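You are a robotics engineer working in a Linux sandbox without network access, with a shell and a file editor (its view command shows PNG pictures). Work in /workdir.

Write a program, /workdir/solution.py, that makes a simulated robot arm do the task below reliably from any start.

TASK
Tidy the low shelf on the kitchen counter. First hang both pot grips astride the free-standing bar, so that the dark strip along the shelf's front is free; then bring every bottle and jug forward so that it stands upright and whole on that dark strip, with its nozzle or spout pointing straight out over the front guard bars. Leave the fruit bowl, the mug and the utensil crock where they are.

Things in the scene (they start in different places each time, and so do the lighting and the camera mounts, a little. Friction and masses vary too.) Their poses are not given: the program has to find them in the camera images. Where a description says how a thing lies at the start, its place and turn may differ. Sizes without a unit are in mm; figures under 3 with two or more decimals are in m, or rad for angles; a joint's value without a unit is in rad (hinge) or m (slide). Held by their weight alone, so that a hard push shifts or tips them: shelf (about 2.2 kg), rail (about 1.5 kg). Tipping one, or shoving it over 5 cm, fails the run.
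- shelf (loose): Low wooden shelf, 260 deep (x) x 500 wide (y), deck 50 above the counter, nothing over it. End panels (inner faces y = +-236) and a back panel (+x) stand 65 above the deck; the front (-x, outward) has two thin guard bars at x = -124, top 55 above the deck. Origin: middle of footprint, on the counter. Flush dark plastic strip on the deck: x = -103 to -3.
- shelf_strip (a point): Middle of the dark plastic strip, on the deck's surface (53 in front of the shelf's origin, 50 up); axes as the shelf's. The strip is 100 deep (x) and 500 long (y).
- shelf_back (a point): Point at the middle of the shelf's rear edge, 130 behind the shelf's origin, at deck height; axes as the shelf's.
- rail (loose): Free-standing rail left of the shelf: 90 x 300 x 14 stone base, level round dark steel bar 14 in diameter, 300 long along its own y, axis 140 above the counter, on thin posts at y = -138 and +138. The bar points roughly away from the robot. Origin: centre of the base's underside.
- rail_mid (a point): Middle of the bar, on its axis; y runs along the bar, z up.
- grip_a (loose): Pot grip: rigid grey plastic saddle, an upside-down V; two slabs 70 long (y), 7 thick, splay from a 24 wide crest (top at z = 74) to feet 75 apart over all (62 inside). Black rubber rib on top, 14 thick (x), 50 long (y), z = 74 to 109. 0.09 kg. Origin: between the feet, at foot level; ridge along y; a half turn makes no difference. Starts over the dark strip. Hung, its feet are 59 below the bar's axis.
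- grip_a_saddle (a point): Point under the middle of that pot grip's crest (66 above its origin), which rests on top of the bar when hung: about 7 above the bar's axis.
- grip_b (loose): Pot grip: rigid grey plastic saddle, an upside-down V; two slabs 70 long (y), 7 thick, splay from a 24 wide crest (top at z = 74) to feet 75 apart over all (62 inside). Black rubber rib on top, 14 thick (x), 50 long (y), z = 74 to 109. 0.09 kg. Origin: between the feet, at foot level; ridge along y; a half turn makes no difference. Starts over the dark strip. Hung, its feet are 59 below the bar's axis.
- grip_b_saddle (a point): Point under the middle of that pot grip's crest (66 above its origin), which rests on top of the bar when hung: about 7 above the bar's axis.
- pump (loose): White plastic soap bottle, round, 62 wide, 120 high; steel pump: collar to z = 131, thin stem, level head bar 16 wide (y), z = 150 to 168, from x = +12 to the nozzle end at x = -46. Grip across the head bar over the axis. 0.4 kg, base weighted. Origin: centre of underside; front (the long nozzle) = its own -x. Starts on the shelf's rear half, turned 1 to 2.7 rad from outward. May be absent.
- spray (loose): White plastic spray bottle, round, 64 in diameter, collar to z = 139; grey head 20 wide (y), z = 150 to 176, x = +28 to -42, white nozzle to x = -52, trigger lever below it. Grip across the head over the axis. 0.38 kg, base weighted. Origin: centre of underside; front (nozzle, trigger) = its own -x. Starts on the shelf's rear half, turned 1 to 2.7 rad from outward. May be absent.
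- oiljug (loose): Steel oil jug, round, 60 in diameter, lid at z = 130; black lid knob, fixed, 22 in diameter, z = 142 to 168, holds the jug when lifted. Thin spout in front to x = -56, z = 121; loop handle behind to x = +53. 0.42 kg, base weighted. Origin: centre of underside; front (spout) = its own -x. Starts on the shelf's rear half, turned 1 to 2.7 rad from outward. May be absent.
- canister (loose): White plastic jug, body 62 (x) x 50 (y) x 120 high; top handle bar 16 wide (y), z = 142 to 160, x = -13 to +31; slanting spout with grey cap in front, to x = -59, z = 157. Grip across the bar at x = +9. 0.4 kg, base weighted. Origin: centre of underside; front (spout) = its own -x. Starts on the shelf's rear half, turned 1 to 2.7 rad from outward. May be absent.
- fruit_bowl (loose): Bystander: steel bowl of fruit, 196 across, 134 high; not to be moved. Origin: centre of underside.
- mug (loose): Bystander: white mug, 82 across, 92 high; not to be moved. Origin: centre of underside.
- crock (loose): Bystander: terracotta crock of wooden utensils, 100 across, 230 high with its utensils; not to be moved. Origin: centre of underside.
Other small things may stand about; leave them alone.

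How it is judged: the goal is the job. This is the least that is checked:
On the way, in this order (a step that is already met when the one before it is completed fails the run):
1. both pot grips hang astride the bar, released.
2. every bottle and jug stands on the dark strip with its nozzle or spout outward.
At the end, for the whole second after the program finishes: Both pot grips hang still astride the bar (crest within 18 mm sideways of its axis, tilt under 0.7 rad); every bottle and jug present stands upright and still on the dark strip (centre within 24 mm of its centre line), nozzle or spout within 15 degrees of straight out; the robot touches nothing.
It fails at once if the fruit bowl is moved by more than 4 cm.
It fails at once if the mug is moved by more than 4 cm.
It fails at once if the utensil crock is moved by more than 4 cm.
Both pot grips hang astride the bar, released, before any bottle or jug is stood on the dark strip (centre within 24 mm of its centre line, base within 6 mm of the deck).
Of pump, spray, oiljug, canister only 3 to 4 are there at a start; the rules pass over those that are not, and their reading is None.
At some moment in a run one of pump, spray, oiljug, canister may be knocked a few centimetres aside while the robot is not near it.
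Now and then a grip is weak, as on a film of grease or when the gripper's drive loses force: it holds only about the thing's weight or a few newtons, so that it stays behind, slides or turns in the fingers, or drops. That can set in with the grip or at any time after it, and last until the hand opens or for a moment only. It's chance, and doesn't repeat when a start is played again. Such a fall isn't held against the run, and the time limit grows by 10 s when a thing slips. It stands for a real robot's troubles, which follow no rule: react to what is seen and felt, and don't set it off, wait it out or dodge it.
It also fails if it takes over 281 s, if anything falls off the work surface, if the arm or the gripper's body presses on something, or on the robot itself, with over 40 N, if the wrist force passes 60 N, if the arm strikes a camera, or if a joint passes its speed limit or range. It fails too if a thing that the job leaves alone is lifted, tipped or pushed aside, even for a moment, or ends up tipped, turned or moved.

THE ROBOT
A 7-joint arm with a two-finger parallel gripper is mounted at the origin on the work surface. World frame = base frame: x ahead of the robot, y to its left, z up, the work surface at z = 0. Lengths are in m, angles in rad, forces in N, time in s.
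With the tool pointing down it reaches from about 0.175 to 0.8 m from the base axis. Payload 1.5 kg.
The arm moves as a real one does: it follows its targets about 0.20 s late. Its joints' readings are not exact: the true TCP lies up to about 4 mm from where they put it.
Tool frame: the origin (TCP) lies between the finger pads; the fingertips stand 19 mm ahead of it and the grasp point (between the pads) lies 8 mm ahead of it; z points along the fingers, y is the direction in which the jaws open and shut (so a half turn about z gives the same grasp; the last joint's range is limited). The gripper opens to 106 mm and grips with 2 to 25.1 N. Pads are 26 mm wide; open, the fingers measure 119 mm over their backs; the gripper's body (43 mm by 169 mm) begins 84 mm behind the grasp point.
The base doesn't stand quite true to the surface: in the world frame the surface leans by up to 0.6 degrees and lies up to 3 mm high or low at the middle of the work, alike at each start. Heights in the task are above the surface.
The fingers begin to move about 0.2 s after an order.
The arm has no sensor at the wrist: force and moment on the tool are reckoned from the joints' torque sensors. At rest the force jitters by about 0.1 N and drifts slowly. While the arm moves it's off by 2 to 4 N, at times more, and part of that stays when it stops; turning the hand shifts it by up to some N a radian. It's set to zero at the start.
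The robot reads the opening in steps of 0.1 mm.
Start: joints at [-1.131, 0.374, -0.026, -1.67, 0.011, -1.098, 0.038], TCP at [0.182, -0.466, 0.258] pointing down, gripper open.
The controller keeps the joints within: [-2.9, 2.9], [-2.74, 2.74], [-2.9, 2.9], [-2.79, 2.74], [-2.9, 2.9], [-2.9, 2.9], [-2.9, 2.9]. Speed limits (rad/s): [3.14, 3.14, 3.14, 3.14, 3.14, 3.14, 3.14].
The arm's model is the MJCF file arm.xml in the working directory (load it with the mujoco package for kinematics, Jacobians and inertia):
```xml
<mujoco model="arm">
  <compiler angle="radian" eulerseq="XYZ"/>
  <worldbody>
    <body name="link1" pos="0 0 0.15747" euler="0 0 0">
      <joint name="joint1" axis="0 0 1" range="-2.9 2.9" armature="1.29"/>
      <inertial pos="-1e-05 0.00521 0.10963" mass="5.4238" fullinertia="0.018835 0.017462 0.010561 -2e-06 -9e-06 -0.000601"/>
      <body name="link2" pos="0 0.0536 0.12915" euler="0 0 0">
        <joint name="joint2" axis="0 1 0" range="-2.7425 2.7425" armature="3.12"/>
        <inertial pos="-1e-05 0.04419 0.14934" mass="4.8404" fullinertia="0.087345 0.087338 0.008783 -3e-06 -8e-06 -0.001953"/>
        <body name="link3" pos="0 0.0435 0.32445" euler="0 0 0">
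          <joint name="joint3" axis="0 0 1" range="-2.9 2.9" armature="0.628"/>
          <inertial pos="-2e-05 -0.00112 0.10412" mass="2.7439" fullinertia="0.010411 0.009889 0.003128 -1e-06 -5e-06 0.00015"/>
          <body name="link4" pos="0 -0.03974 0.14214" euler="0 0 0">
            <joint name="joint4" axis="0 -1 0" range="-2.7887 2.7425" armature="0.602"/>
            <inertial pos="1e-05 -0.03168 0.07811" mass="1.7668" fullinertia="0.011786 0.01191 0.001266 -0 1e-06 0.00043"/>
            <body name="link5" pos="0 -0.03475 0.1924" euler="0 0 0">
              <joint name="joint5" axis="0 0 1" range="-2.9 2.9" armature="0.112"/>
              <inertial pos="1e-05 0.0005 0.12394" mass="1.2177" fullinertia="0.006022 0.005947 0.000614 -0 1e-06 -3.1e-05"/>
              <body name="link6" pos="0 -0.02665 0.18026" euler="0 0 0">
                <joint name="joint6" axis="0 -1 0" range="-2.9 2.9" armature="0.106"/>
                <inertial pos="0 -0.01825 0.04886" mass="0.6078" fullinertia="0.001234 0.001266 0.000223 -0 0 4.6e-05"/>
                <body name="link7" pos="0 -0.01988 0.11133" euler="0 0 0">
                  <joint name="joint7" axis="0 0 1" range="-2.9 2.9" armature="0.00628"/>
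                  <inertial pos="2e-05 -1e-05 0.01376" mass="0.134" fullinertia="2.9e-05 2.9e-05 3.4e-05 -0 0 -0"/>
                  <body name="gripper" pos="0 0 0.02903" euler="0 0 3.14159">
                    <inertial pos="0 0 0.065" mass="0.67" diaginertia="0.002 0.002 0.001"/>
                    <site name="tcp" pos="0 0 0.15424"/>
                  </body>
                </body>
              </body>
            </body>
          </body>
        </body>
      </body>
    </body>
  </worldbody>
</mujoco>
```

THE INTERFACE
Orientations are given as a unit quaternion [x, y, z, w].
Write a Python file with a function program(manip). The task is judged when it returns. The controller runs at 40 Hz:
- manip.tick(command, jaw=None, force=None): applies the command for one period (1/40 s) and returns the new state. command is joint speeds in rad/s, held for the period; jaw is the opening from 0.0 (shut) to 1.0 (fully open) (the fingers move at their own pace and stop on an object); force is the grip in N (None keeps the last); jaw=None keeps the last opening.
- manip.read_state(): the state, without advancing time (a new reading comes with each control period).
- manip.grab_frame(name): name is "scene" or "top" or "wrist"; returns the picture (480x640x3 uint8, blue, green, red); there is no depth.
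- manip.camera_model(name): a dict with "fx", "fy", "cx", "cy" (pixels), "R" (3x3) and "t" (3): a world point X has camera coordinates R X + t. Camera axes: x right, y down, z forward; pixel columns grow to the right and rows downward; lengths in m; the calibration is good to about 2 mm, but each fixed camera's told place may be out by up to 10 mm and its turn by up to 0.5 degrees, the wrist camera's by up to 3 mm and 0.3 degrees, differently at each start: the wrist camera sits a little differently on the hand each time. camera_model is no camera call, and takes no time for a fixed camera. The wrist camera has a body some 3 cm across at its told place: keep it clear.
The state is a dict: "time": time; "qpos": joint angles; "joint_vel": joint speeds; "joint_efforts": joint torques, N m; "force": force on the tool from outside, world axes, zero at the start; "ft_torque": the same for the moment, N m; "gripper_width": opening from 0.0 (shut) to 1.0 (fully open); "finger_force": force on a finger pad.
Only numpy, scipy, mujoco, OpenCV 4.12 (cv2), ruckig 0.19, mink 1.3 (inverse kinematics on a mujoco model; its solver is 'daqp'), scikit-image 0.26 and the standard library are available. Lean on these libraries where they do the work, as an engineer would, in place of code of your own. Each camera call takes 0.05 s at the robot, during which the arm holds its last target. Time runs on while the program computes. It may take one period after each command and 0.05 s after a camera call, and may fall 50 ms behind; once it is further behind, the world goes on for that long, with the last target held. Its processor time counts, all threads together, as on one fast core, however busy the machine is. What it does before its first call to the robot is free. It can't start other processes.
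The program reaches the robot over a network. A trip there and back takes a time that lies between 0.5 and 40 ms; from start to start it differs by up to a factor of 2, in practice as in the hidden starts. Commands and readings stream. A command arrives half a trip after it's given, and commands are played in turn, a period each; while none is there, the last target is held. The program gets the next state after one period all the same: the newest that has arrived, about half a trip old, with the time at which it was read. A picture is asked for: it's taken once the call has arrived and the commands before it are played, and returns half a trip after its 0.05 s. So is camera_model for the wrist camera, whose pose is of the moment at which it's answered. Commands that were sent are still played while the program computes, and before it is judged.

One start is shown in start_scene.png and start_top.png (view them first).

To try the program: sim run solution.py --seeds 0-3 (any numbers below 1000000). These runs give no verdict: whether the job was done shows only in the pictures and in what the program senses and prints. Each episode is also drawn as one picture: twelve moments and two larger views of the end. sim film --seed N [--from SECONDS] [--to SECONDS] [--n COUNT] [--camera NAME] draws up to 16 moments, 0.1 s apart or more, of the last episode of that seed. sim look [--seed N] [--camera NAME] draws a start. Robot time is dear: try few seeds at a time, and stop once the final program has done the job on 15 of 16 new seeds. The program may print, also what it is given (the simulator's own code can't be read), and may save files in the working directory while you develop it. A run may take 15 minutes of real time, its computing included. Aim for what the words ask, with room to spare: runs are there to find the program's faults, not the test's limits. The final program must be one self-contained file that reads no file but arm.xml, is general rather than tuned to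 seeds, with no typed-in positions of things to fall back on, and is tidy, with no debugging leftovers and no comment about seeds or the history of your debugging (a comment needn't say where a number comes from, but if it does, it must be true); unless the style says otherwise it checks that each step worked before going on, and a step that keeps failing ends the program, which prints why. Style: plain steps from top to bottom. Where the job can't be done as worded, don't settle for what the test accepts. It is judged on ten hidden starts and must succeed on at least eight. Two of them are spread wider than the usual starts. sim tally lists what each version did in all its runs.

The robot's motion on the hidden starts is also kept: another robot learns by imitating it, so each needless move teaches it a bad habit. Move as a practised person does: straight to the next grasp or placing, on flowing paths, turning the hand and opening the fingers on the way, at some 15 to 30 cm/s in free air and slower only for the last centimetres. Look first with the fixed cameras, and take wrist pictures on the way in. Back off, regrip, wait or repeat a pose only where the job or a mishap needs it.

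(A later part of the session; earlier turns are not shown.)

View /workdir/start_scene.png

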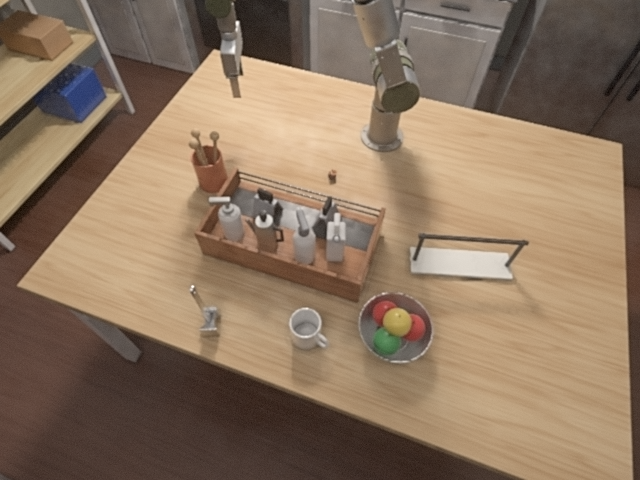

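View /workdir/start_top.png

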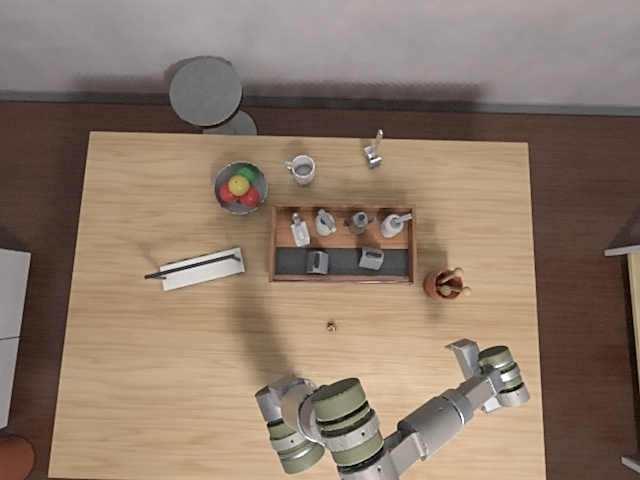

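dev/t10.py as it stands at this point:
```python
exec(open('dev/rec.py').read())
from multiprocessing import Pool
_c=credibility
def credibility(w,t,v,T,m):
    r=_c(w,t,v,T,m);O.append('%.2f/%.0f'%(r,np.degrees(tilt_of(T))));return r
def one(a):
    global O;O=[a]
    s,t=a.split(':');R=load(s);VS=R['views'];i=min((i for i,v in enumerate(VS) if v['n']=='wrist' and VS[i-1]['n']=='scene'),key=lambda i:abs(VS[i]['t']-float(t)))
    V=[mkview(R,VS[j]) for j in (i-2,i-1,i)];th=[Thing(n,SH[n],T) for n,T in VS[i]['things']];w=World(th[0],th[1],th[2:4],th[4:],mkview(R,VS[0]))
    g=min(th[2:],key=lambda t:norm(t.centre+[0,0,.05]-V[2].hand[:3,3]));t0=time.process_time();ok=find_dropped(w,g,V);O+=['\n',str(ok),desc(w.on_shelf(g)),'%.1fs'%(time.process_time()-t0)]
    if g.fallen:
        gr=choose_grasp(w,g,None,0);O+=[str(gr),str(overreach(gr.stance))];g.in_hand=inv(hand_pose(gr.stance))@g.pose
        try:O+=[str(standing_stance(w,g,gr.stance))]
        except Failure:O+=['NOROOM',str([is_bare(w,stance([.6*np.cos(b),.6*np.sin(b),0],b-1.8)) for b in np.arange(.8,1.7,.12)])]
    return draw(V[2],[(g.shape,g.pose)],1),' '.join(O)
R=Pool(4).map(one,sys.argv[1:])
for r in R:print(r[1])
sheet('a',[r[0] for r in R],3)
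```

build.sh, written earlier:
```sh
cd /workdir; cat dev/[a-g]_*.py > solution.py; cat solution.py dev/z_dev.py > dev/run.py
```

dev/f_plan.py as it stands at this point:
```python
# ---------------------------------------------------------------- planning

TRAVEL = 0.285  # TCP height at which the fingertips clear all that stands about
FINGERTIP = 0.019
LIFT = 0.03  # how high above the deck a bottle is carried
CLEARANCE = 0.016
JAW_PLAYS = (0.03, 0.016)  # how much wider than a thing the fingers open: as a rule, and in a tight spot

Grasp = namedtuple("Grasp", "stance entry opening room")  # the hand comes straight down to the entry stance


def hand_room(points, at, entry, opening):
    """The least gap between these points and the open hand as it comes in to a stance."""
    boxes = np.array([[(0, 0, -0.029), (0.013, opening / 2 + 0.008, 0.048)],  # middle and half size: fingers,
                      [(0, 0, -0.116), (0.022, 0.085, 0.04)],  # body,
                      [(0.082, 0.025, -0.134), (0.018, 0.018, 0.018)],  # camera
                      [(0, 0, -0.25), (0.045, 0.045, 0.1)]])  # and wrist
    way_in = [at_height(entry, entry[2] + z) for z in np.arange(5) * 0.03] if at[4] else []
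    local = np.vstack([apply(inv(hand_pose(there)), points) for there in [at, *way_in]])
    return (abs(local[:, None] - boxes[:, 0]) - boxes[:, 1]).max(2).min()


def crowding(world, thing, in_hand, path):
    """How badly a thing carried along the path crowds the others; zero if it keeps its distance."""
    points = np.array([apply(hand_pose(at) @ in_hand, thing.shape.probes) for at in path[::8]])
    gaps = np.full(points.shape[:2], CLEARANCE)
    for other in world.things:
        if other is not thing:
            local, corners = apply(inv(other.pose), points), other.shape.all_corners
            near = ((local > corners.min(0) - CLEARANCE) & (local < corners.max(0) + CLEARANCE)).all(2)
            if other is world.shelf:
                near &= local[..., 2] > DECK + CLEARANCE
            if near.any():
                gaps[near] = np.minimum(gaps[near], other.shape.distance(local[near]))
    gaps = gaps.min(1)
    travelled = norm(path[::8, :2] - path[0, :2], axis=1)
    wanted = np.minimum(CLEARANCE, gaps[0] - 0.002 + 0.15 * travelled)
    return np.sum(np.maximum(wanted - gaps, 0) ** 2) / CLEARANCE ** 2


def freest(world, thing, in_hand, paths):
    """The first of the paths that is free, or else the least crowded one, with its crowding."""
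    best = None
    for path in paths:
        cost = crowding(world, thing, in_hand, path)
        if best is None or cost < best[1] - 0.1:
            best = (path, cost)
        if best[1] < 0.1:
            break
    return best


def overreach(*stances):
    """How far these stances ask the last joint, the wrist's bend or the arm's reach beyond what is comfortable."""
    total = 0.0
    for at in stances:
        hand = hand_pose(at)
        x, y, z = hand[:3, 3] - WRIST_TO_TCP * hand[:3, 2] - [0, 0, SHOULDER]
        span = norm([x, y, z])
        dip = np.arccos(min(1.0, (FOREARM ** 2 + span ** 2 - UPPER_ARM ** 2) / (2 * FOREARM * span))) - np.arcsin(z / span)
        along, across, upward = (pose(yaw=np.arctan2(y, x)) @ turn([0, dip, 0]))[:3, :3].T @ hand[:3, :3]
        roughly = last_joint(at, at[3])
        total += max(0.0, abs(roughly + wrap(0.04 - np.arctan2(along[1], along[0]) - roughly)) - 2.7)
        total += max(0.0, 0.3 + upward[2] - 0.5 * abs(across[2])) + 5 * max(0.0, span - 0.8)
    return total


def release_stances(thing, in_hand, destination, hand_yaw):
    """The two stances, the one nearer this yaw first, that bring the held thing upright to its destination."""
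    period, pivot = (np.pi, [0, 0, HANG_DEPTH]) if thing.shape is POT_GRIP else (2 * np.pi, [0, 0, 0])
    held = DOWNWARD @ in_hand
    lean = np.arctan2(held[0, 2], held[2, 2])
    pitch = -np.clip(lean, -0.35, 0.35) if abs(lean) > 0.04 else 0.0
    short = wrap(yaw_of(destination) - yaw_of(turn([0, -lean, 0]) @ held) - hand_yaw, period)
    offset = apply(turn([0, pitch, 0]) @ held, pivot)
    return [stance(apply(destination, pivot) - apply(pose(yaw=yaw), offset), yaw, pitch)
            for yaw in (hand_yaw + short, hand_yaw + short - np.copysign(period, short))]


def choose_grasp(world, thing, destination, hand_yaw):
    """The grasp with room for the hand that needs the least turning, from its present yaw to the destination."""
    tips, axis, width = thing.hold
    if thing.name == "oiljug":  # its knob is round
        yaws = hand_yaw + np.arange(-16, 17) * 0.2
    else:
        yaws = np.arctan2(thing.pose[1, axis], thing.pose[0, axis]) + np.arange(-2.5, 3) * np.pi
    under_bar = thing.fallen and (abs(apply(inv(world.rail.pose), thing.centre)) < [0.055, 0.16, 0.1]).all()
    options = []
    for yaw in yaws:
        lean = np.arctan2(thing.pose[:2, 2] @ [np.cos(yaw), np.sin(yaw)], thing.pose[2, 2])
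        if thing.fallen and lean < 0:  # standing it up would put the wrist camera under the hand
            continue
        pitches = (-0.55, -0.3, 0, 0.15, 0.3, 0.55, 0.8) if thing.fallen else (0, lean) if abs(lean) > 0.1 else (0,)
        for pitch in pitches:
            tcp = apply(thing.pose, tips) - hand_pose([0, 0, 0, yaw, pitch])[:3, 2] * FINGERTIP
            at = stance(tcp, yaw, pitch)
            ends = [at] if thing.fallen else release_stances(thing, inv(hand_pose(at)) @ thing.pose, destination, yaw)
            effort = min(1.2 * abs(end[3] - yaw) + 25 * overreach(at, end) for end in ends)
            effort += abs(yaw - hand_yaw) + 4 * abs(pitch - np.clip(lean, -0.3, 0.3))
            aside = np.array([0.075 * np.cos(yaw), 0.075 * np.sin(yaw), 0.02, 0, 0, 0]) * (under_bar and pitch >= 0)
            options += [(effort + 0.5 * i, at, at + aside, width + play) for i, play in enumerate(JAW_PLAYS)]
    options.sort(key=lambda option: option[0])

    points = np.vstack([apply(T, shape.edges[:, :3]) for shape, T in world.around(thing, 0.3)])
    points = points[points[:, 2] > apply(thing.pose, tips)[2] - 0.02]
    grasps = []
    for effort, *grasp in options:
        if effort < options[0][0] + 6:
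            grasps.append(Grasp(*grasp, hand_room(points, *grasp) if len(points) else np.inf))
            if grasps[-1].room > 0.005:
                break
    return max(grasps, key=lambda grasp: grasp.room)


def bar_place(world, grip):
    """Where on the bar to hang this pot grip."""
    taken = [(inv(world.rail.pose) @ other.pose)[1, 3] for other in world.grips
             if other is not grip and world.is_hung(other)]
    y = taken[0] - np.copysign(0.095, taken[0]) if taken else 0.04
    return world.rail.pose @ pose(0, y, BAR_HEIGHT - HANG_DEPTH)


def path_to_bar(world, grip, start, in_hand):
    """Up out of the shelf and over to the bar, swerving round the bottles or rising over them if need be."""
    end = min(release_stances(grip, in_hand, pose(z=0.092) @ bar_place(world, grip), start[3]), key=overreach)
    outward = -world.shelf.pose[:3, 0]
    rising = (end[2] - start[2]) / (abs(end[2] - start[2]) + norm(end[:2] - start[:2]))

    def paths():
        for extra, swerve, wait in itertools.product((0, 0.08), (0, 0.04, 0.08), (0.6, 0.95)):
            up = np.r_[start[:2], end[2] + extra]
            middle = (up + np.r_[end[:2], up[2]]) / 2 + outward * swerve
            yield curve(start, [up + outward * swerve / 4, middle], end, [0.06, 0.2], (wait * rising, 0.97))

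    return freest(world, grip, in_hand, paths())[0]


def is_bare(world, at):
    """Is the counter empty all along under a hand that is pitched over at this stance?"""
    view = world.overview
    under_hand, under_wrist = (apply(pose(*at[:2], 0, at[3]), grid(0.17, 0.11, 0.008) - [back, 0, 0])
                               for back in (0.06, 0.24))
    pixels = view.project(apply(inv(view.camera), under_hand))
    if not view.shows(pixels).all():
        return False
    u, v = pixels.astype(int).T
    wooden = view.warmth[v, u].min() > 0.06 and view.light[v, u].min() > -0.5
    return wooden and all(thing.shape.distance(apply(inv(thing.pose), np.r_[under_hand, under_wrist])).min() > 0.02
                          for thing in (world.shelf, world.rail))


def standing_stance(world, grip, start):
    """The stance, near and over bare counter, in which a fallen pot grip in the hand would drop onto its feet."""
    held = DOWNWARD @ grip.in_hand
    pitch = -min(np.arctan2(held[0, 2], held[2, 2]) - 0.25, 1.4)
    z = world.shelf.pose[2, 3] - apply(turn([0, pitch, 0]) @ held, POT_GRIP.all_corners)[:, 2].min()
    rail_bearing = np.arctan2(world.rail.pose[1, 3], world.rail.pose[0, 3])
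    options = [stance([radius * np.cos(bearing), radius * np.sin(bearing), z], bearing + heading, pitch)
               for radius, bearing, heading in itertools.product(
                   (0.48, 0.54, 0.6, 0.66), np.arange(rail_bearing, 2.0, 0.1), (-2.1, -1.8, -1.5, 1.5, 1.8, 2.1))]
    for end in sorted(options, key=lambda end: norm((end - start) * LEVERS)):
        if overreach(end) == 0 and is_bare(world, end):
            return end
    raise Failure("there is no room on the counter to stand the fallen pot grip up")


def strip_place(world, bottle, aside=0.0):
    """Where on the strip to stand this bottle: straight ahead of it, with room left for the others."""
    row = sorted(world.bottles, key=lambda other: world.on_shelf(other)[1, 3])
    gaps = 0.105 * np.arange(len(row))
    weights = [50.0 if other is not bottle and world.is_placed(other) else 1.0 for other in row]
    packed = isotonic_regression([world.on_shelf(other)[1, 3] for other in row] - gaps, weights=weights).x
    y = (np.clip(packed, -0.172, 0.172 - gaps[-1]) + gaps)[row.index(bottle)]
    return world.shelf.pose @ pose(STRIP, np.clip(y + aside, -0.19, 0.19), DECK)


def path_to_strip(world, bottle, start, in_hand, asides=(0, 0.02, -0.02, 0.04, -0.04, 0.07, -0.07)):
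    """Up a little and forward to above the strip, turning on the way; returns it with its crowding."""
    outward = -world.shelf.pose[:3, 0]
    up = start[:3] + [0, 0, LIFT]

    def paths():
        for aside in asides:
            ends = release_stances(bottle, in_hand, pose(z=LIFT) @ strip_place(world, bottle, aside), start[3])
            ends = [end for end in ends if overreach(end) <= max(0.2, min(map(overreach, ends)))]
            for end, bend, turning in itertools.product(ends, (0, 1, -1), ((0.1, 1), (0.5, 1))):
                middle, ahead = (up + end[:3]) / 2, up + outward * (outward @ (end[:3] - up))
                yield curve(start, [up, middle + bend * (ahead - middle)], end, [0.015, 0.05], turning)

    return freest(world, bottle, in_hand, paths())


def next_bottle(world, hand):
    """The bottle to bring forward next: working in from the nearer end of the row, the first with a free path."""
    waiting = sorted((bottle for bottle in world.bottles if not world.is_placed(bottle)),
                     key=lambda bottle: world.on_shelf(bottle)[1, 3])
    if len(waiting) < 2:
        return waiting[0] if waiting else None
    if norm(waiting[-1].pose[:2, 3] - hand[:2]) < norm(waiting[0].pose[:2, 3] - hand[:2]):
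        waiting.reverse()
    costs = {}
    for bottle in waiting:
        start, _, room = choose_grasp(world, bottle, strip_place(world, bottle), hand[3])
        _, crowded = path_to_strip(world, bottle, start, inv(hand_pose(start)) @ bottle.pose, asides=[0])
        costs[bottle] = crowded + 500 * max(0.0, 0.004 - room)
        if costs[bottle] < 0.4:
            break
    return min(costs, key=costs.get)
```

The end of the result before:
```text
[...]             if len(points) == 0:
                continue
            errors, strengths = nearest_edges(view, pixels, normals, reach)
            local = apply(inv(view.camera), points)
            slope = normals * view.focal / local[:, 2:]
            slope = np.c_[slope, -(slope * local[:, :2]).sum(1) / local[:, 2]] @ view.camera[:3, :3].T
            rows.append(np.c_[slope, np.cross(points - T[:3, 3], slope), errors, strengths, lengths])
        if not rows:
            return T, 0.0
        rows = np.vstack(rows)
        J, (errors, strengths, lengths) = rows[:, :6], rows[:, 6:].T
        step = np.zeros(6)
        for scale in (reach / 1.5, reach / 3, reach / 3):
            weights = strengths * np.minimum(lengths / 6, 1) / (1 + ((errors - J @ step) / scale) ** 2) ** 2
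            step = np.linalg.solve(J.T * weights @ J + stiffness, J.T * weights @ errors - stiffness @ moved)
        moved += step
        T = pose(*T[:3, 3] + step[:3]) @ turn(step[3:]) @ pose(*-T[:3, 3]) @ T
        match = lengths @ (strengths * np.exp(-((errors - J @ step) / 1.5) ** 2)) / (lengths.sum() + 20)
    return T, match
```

```bash
cd /workdir && sed -i 's/start, _, room = choose_grasp/start, _, _, room = choose_grasp/' dev/f_plan.py && sh dev/build.sh; cut -c1-300 data/runG20.txt; python dev/t10.py G20:17 G20:24; cat dev/rec.py; cat dev/d_arm.py
```

View /workdir/pics/a.png

```text
1.62   cand pot grip [1.11, 1.03, 0.63]
2.01   cand pump [1.31, 1.18, 0.81]
2.34   cand spray [1.29, 0.98, 0.71]
2.88   cand oiljug [1.3, 0.74, 0.53]
3.21   cand canister [1.24, 0.67, 0.66]
3.21 survey 4095ms  [504.6 -42.9 0.0 y0.2 t0.0] rail[-70.3 449.8 -0.3 y18.0 t0.0] pot grip[-50.0 -157.9 50.0 y164.2 t0.0] pot grip[-51.8 129.9 50.0 y-21.6 t0.0] pump[-3.6 -72.4 50.0 y-108.8 t0.0] spray[59.6 -157.4 50.0 y60.2 t0.0] oiljug[64.3 164.0 50.0 y-133.8 t0.0] canister[9.6 28.6 50.0 y6.2 t0.0
6.14   anchor [502.0 -34.6 -3.3 y0.1 t0.0] 48ms [0.75]
6.19 measure pot grip True [0.4 -1.1 0.0 y-4.1 t0.0] 19ms [0.48]
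7.95   take w13.9 ff25 room 26 open 44 [-2.02  0.   -0.  ] q7 2.28
10.11   held True [0.6 0.8 0.0 y-0.1 t0.0] [0.44, 0.51]
10.17   rail [-73.3 447.8 4.7 y17.9 t0.0] 28ms [0.56]
11.76   hung True [8.0 39.9 74.6 y-0.3 t6.8] 59ms [0.51]
15.02   anchor [504.5 -32.1 -1.6 y0.1 t0.0] 54ms [0.83]
15.02 measure pot grip True [0.7 0.1 0.0 y-1.8 t0.0] 17ms [0.53]
16.79   take w13.9 ff25 room 8 open 44 [-1.88  0.   -0.  ] q7 1.53
17.29 ** The pot grip is not where it should be; looking for it.
23.10 FOUND False [-55.7 -156.8 74.8 y162.4 t0.2] 7079ms  0.12 0.15
28.51 FOUND False [-55.7 -156.8 74.8 y162.4 t0.2] 7441ms  0.18 0.17
28.51 ** Stopped: the pot grip is not to be found in a state to be picked up.
28.51 END pump[-3.6 -72.4 50.0 y-108.8 t0.0] spray[59.6 -157.4 50.0 y60.2 t0.0] oiljug[64.3 164.0 50.0 y-133.8 t0.0] canister[9.6 28.6 50.0 y6.2 t0.0]
G20:17 0.00/0 0.12/0 0.29/0 0.17/0 0.00/0 0.30/13 0.00/94 0.18/109 0.23/90 0.18/65 0.18/39 0.00/67 0.23/28 0.23/48 0.00/66 0.12/106 0.09/53 0.00/117 0.14/90 0.12/105 0.31/77 0.00/124 0.22/91 0.10/90 0.00/72 0.00/69 0.00/111 0.00/39 0.00/46 0.14/33 0.15/34 0.21/89 0.19/58 0.09/20 0.10/93 0.16/81 
 False [-55.7 -156.8 74.8 yaw 162.4 tilt 0.17 -0.08] 8.3s
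G20:24 0.26/0 0.21/0 0.14/0 0.24/0 0.00/0 0.33/12 0.00/109 0.19/94 0.21/94 0.00/61 0.24/95 0.24/109 0.25/94 0.00/95 0.11/35 0.18/88 0.13/93 0.28/82 0.00/92 0.20/86 0.17/62 0.20/93 0.26/64 0.19/89 0.00/81 0.21/88 0.33/64 0.00/90 0.00/93 0.31/93 0.13/90 0.13/80 0.23/89 0.00/30 0.30/60 0.00/30 
 False [-55.7 -156.8 74.8 yaw 162.4 tilt 0.17 -0.08] 7.6s
exec(open('dev/lib.py').read())
exec(open('solution.py').read())
SH={'shelf':SHELF,'rail':RAIL,'pot grip':POT_GRIP,**BOTTLES}
def load(s): return pickle.load(open(f'data/run{s}.pkl','rb'))
def mkview(R,v):
    V=View(v['im'],R['models'][v['n']],v['cam']);V.masked=v['mask'];V.hand=v['hand'];V.image=v['im'];return V
def after(R,i): return R['views'][i+1]['things'] if i+1<len(R['views']) else R['end']
import sys;sys.path.insert(0,'dev')
from probe1 import fk
# ---------------------------------------------------------------- the arm

PERIOD = 1 / 40
START_JOINTS = [-1.131, 0.374, -0.026, -1.67, 0.011, -1.098, 0.038]
SHOULDER, UPPER_ARM, FOREARM, WRIST_TO_TCP = 0.287, 0.467, 0.373, 0.295
FULL_OPENING = 0.106
GRIP_FORCE, TOUCH_FORCE = 25.0, 9.0
FAST, STEADY, SLOW = 0.27, 0.2, 0.035
PICTURE_AGE = 0.058  # how much older a picture is than the state that follows it
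LAG_PERIODS = 5  # allowed for the arm to catch up with its target
LEVERS = np.array([1, 1, 1, 0.15, 0.25, 0.3])  # path length for a unit of each coordinate of a stance
DOWNWARD = np.diag([1.0, -1, -1, 1])


def last_joint(position, yaw):
    """Roughly the last joint's angle for a hand that points down, with the elbow straight up."""
    return np.arctan2(position[1], position[0]) - yaw + 0.04


def stance(position, yaw, pitch=0.0):
    """Six coordinates: the TCP, the hand's yaw, its pitch about the jaw axis, and the elbow's swing.

    The elbow swings out only to relieve the last joint near the end of its range.
    """
    angle = last_joint(position, yaw)
    return np.r_[position, yaw, pitch, -np.sign(angle) * np.clip(2.5 * (abs(angle) - 2.72), 0, 0.6)]


def hand_pose(at):
    return pose(*at[:4]) @ turn([0, at[4], 0]) @ DOWNWARD


def at_height(at, z):
    return np.r_[at[:2], z, at[3:]]


def ease(s, start=0.0, end=1.0):
    u = np.clip((s - start) / (end - start), 0, 1)
    return u * u * (3 - 2 * u)


def curve(start, vias, end, radii, turning=(0.0, 1.0)):
    """Stances along a path whose corners, at the via points, are rounded.

    The hand turns during the given share of the way.
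    """
    corners = np.array([start[:3], *vias, end[:3]])
    u = np.linspace(0, 1, 24)[:, None]
    points = [corners[:1]]
    for i, radius in enumerate(radii, 1):
        arms = [(corners[j] - corners[i], 1.0 if j in (0, len(vias) + 1) else 0.5) for j in (i - 1, i + 1)]
        back, on = (leg * min(most, radius / (norm(leg) + 1e-9)) for leg, most in arms)
        points.append(corners[i] + back * (1 - u) ** 2 + on * u ** 2)
    points = np.vstack(points + [corners[-1:]])
    along = np.r_[0, np.cumsum(norm(np.diff(points, axis=0), axis=1) + 1e-9)]
    s = np.linspace(0, 1, 241)
    places = np.stack([np.interp(s * along[-1], along, column) for column in points.T], 1)
    return np.c_[places, start[3:] + np.outer(ease(s, *turning), end[3:] - start[3:])]


class Arm:
    """Plays strokes. One may begin before the last has ended: they add up, so the motion flows."""

    def __init__(self, manip):
        model = mujoco.MjModel.from_xml_path("arm.xml")
        self.target, self.reading = mink.Configuration(model), mink.Configuration(model)
        self.hand_task = mink.FrameTask("tcp", "site", position_cost=1.0, orientation_cost=0.3)
        self.elbow_task = mink.PostureTask(model, cost=[0, 0, 0.01, 0, 0, 0, 0])
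        model.jnt_range[:] *= 0.985
        self.limits = [mink.ConfigurationLimit(model),
                       mink.VelocityLimit(model, {f"joint{i}": 2.7 for i in range(1, 8)})]
        self.manip = manip
        self.state = manip.read_state()
        joints = np.array(self.state["qpos"])  # these rest a little off the controller's first target
        self.target.update(np.clip(START_JOINTS, joints - 0.01, joints + 0.01))
        hand = self.hand(self.target.q)
        self.now = stance(hand[:3, 3], yaw_of(hand @ DOWNWARD))
        self.steps = np.zeros((0, 6))
        self.opening, self.jaws_ordered = FULL_OPENING, 0.0

    @property
    def goal(self):
        return self.now + self.steps.sum(0)

    @property
    def width(self):
        return self.state["gripper_width"] * FULL_OPENING

    def hand(self, joints=None):
        self.reading.update(np.array(self.state["qpos"] if joints is None else joints))
        return self.reading.get_transform_frame_to_world("tcp", "site").as_matrix()

    def tick(self):
        self.now, self.steps = self.now + self.steps[:1].sum(0), self.steps[1:]
        self.hand_task.set_target(mink.SE3.from_matrix(hand_pose(self.now)))
        self.elbow_task.set_target(np.full(7, self.now[5]))
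        speeds = mink.solve_ik(self.target, [self.hand_task, self.elbow_task], PERIOD, "daqp",
                               damping=1e-6, limits=self.limits)
        self.target.integrate_inplace(speeds, PERIOD)
        self.state = self.manip.tick(speeds, self.opening / FULL_OPENING, GRIP_FORCE)

    def follow(self, path, speed):
        """Add a stroke along these stances, the first of which is the present goal."""
        along = np.r_[0, np.cumsum(norm(np.diff(path, axis=0) * LEVERS, axis=1) + 1e-9)]
        wish, timing = ruckig.InputParameter(1), ruckig.Trajectory(1)
        wish.current_position, wish.target_position = [0.0], [along[-1]]
        wish.max_velocity, wish.max_acceleration, wish.max_jerk = [speed], [0.7], [6.0]
        ruckig.Ruckig(1).calculate(wish, timing)
        done = [timing.at_time(t)[0][0] for t in np.arange(0, timing.duration + PERIOD, PERIOD)]
        stroke = np.diff([np.interp(done, along, column) for column in np.transpose(path)]).T
        short, self.steps = sorted((self.steps, stroke), key=len)
        self.steps[:len(short)] += short

    def go(self, goal, speed):
        self.follow([self.goal, goal], speed)

    def run(self, left=0.0, trouble=lambda: False):
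        """Play the strokes until `left` seconds of them remain; on trouble, halt and return False."""
        while len(self.steps) * PERIOD > left:
            self.tick()
            if trouble():
                self.steps = self.steps[:0]
                return False
        return True

    def descend(self, end, speed=STEADY):
        """Curve down to this stance, slowly at the last; on meeting something, stay there and return False."""
        start, free = self.goal, self.state["force"][2]

        def pressed():
            return self.state["force"][2] - free > TOUCH_FORCE

        over = np.r_[end[:2], start[2] - 0.2 * (start[2] - end[2])]
        self.follow(curve(start, [over], at_height(end, min(end[2] + 0.007, over[2])), [0.02], (0, 0.55)), speed)
        if self.run(0.2, pressed):
            self.go(end, SLOW)
            self.steps = np.r_[self.steps, np.zeros((LAG_PERIODS, 6))]
            if self.run(0, pressed):
                return True
        self.now[2] = self.hand()[2, 3]
        return False

    def rise(self, height):
        """Go straight up, and point the hand down again on the last of the way."""
        start = self.goal
        self.follow(curve(start, [], stance([*start[:2], height], start[3]), [], (0.5, 1)), FAST)
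        self.run()

    def set_jaws(self, opening):
        self.opening = opening
        self.tick()
        self.jaws_ordered = self.state["time"]

    def await_jaws(self):
        """Wait until the fingers have reached their opening or have stopped on something."""
        widths = []
        while self.state["time"] < self.jaws_ordered + 2.5 or not widths:
            self.tick()
            widths.append(self.width)
            begun = self.state["time"] > self.jaws_ordered + 0.37
            stopped = begun and len(widths) > 2 and np.ptp(widths[-3:]) < 0.00025
            if stopped or abs(self.width - self.opening) < 0.003:
                return


class Cameras:
    """Takes views, with the robot's own body masked."""

    def __init__(self, manip, arm):
        self.manip, self.arm = manip, arm
        self.models = {name: manip.camera_model(name) for name in ("top", "scene", "wrist")}
        self.poses = {name: camera_pose(self.models[name]) for name in ("top", "scene")}
        self.mount = inv(arm.hand(manip.read_state()["qpos"])) @ camera_pose(self.models["wrist"])

    def calibrate_mount(self):
        """Correct the wrist camera's place by where it sees the open fingers."""
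        views = [View(self.manip.grab_frame("wrist"), self.models["wrist"], self.mount)]
        seen = best_pose(views, FINGERS, [pose(z=z) for z in (-0.002, 0, 0.002)], 0.005, 0.0008)
        seen, match = fit(views, FINGERS, seen, [0.002, 0.002, 0.002, 0, 0, 0.002], reaches=(4, 3, 2))
        if match > 0.25:
            self.mount = inv(seen) @ self.mount

    def wrist(self):
        before = self.manip.read_state()
        image = self.manip.grab_frame("wrist")
        after = self.arm.state = self.manip.read_state()
        share = min(1.2, PICTURE_AGE / max(after["time"] - before["time"], PERIOD))
        hand = self.arm.hand(share * np.array(before["qpos"]) + (1 - share) * np.array(after["qpos"]))
        view = View(image, self.models["wrist"], hand @ self.mount)
        view.hand = hand
        for side in (1, -1):
            across = side * (self.arm.width / 2 + np.array([-0.001, 0.008]))
            view.mask(apply(hand, box(0.014, across, (-0.09, 0.02))))
        return view

    def fixed(self, frames=1):
        views = []
        for name, camera in self.poses.items():
            image = np.mean([self.manip.grab_frame(name) for _ in range(frames)], 0, np.float32)
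            view = View(image, self.models[name], camera)
            hand = self.arm.hand(self.manip.read_state()["qpos"])
            view.mask(apply(hand, box(0.014, self.arm.width / 2 + 0.008, (-0.08, 0.0))))
            view.mask(apply(hand, box(0.025, 0.088, (-0.16, -0.074))))
            view.mask(apply(hand, box((0, 0.1), 0.045, (-0.17, -0.12))))
            joints = self.arm.reading.data.xpos
            for a, b in zip(joints[:-1], joints[1:]):
                view.mask(np.r_[a + box(0.045, 0.045, 0.045), b + box(0.045, 0.045, 0.045)])
            views.append(view)
        return views
```

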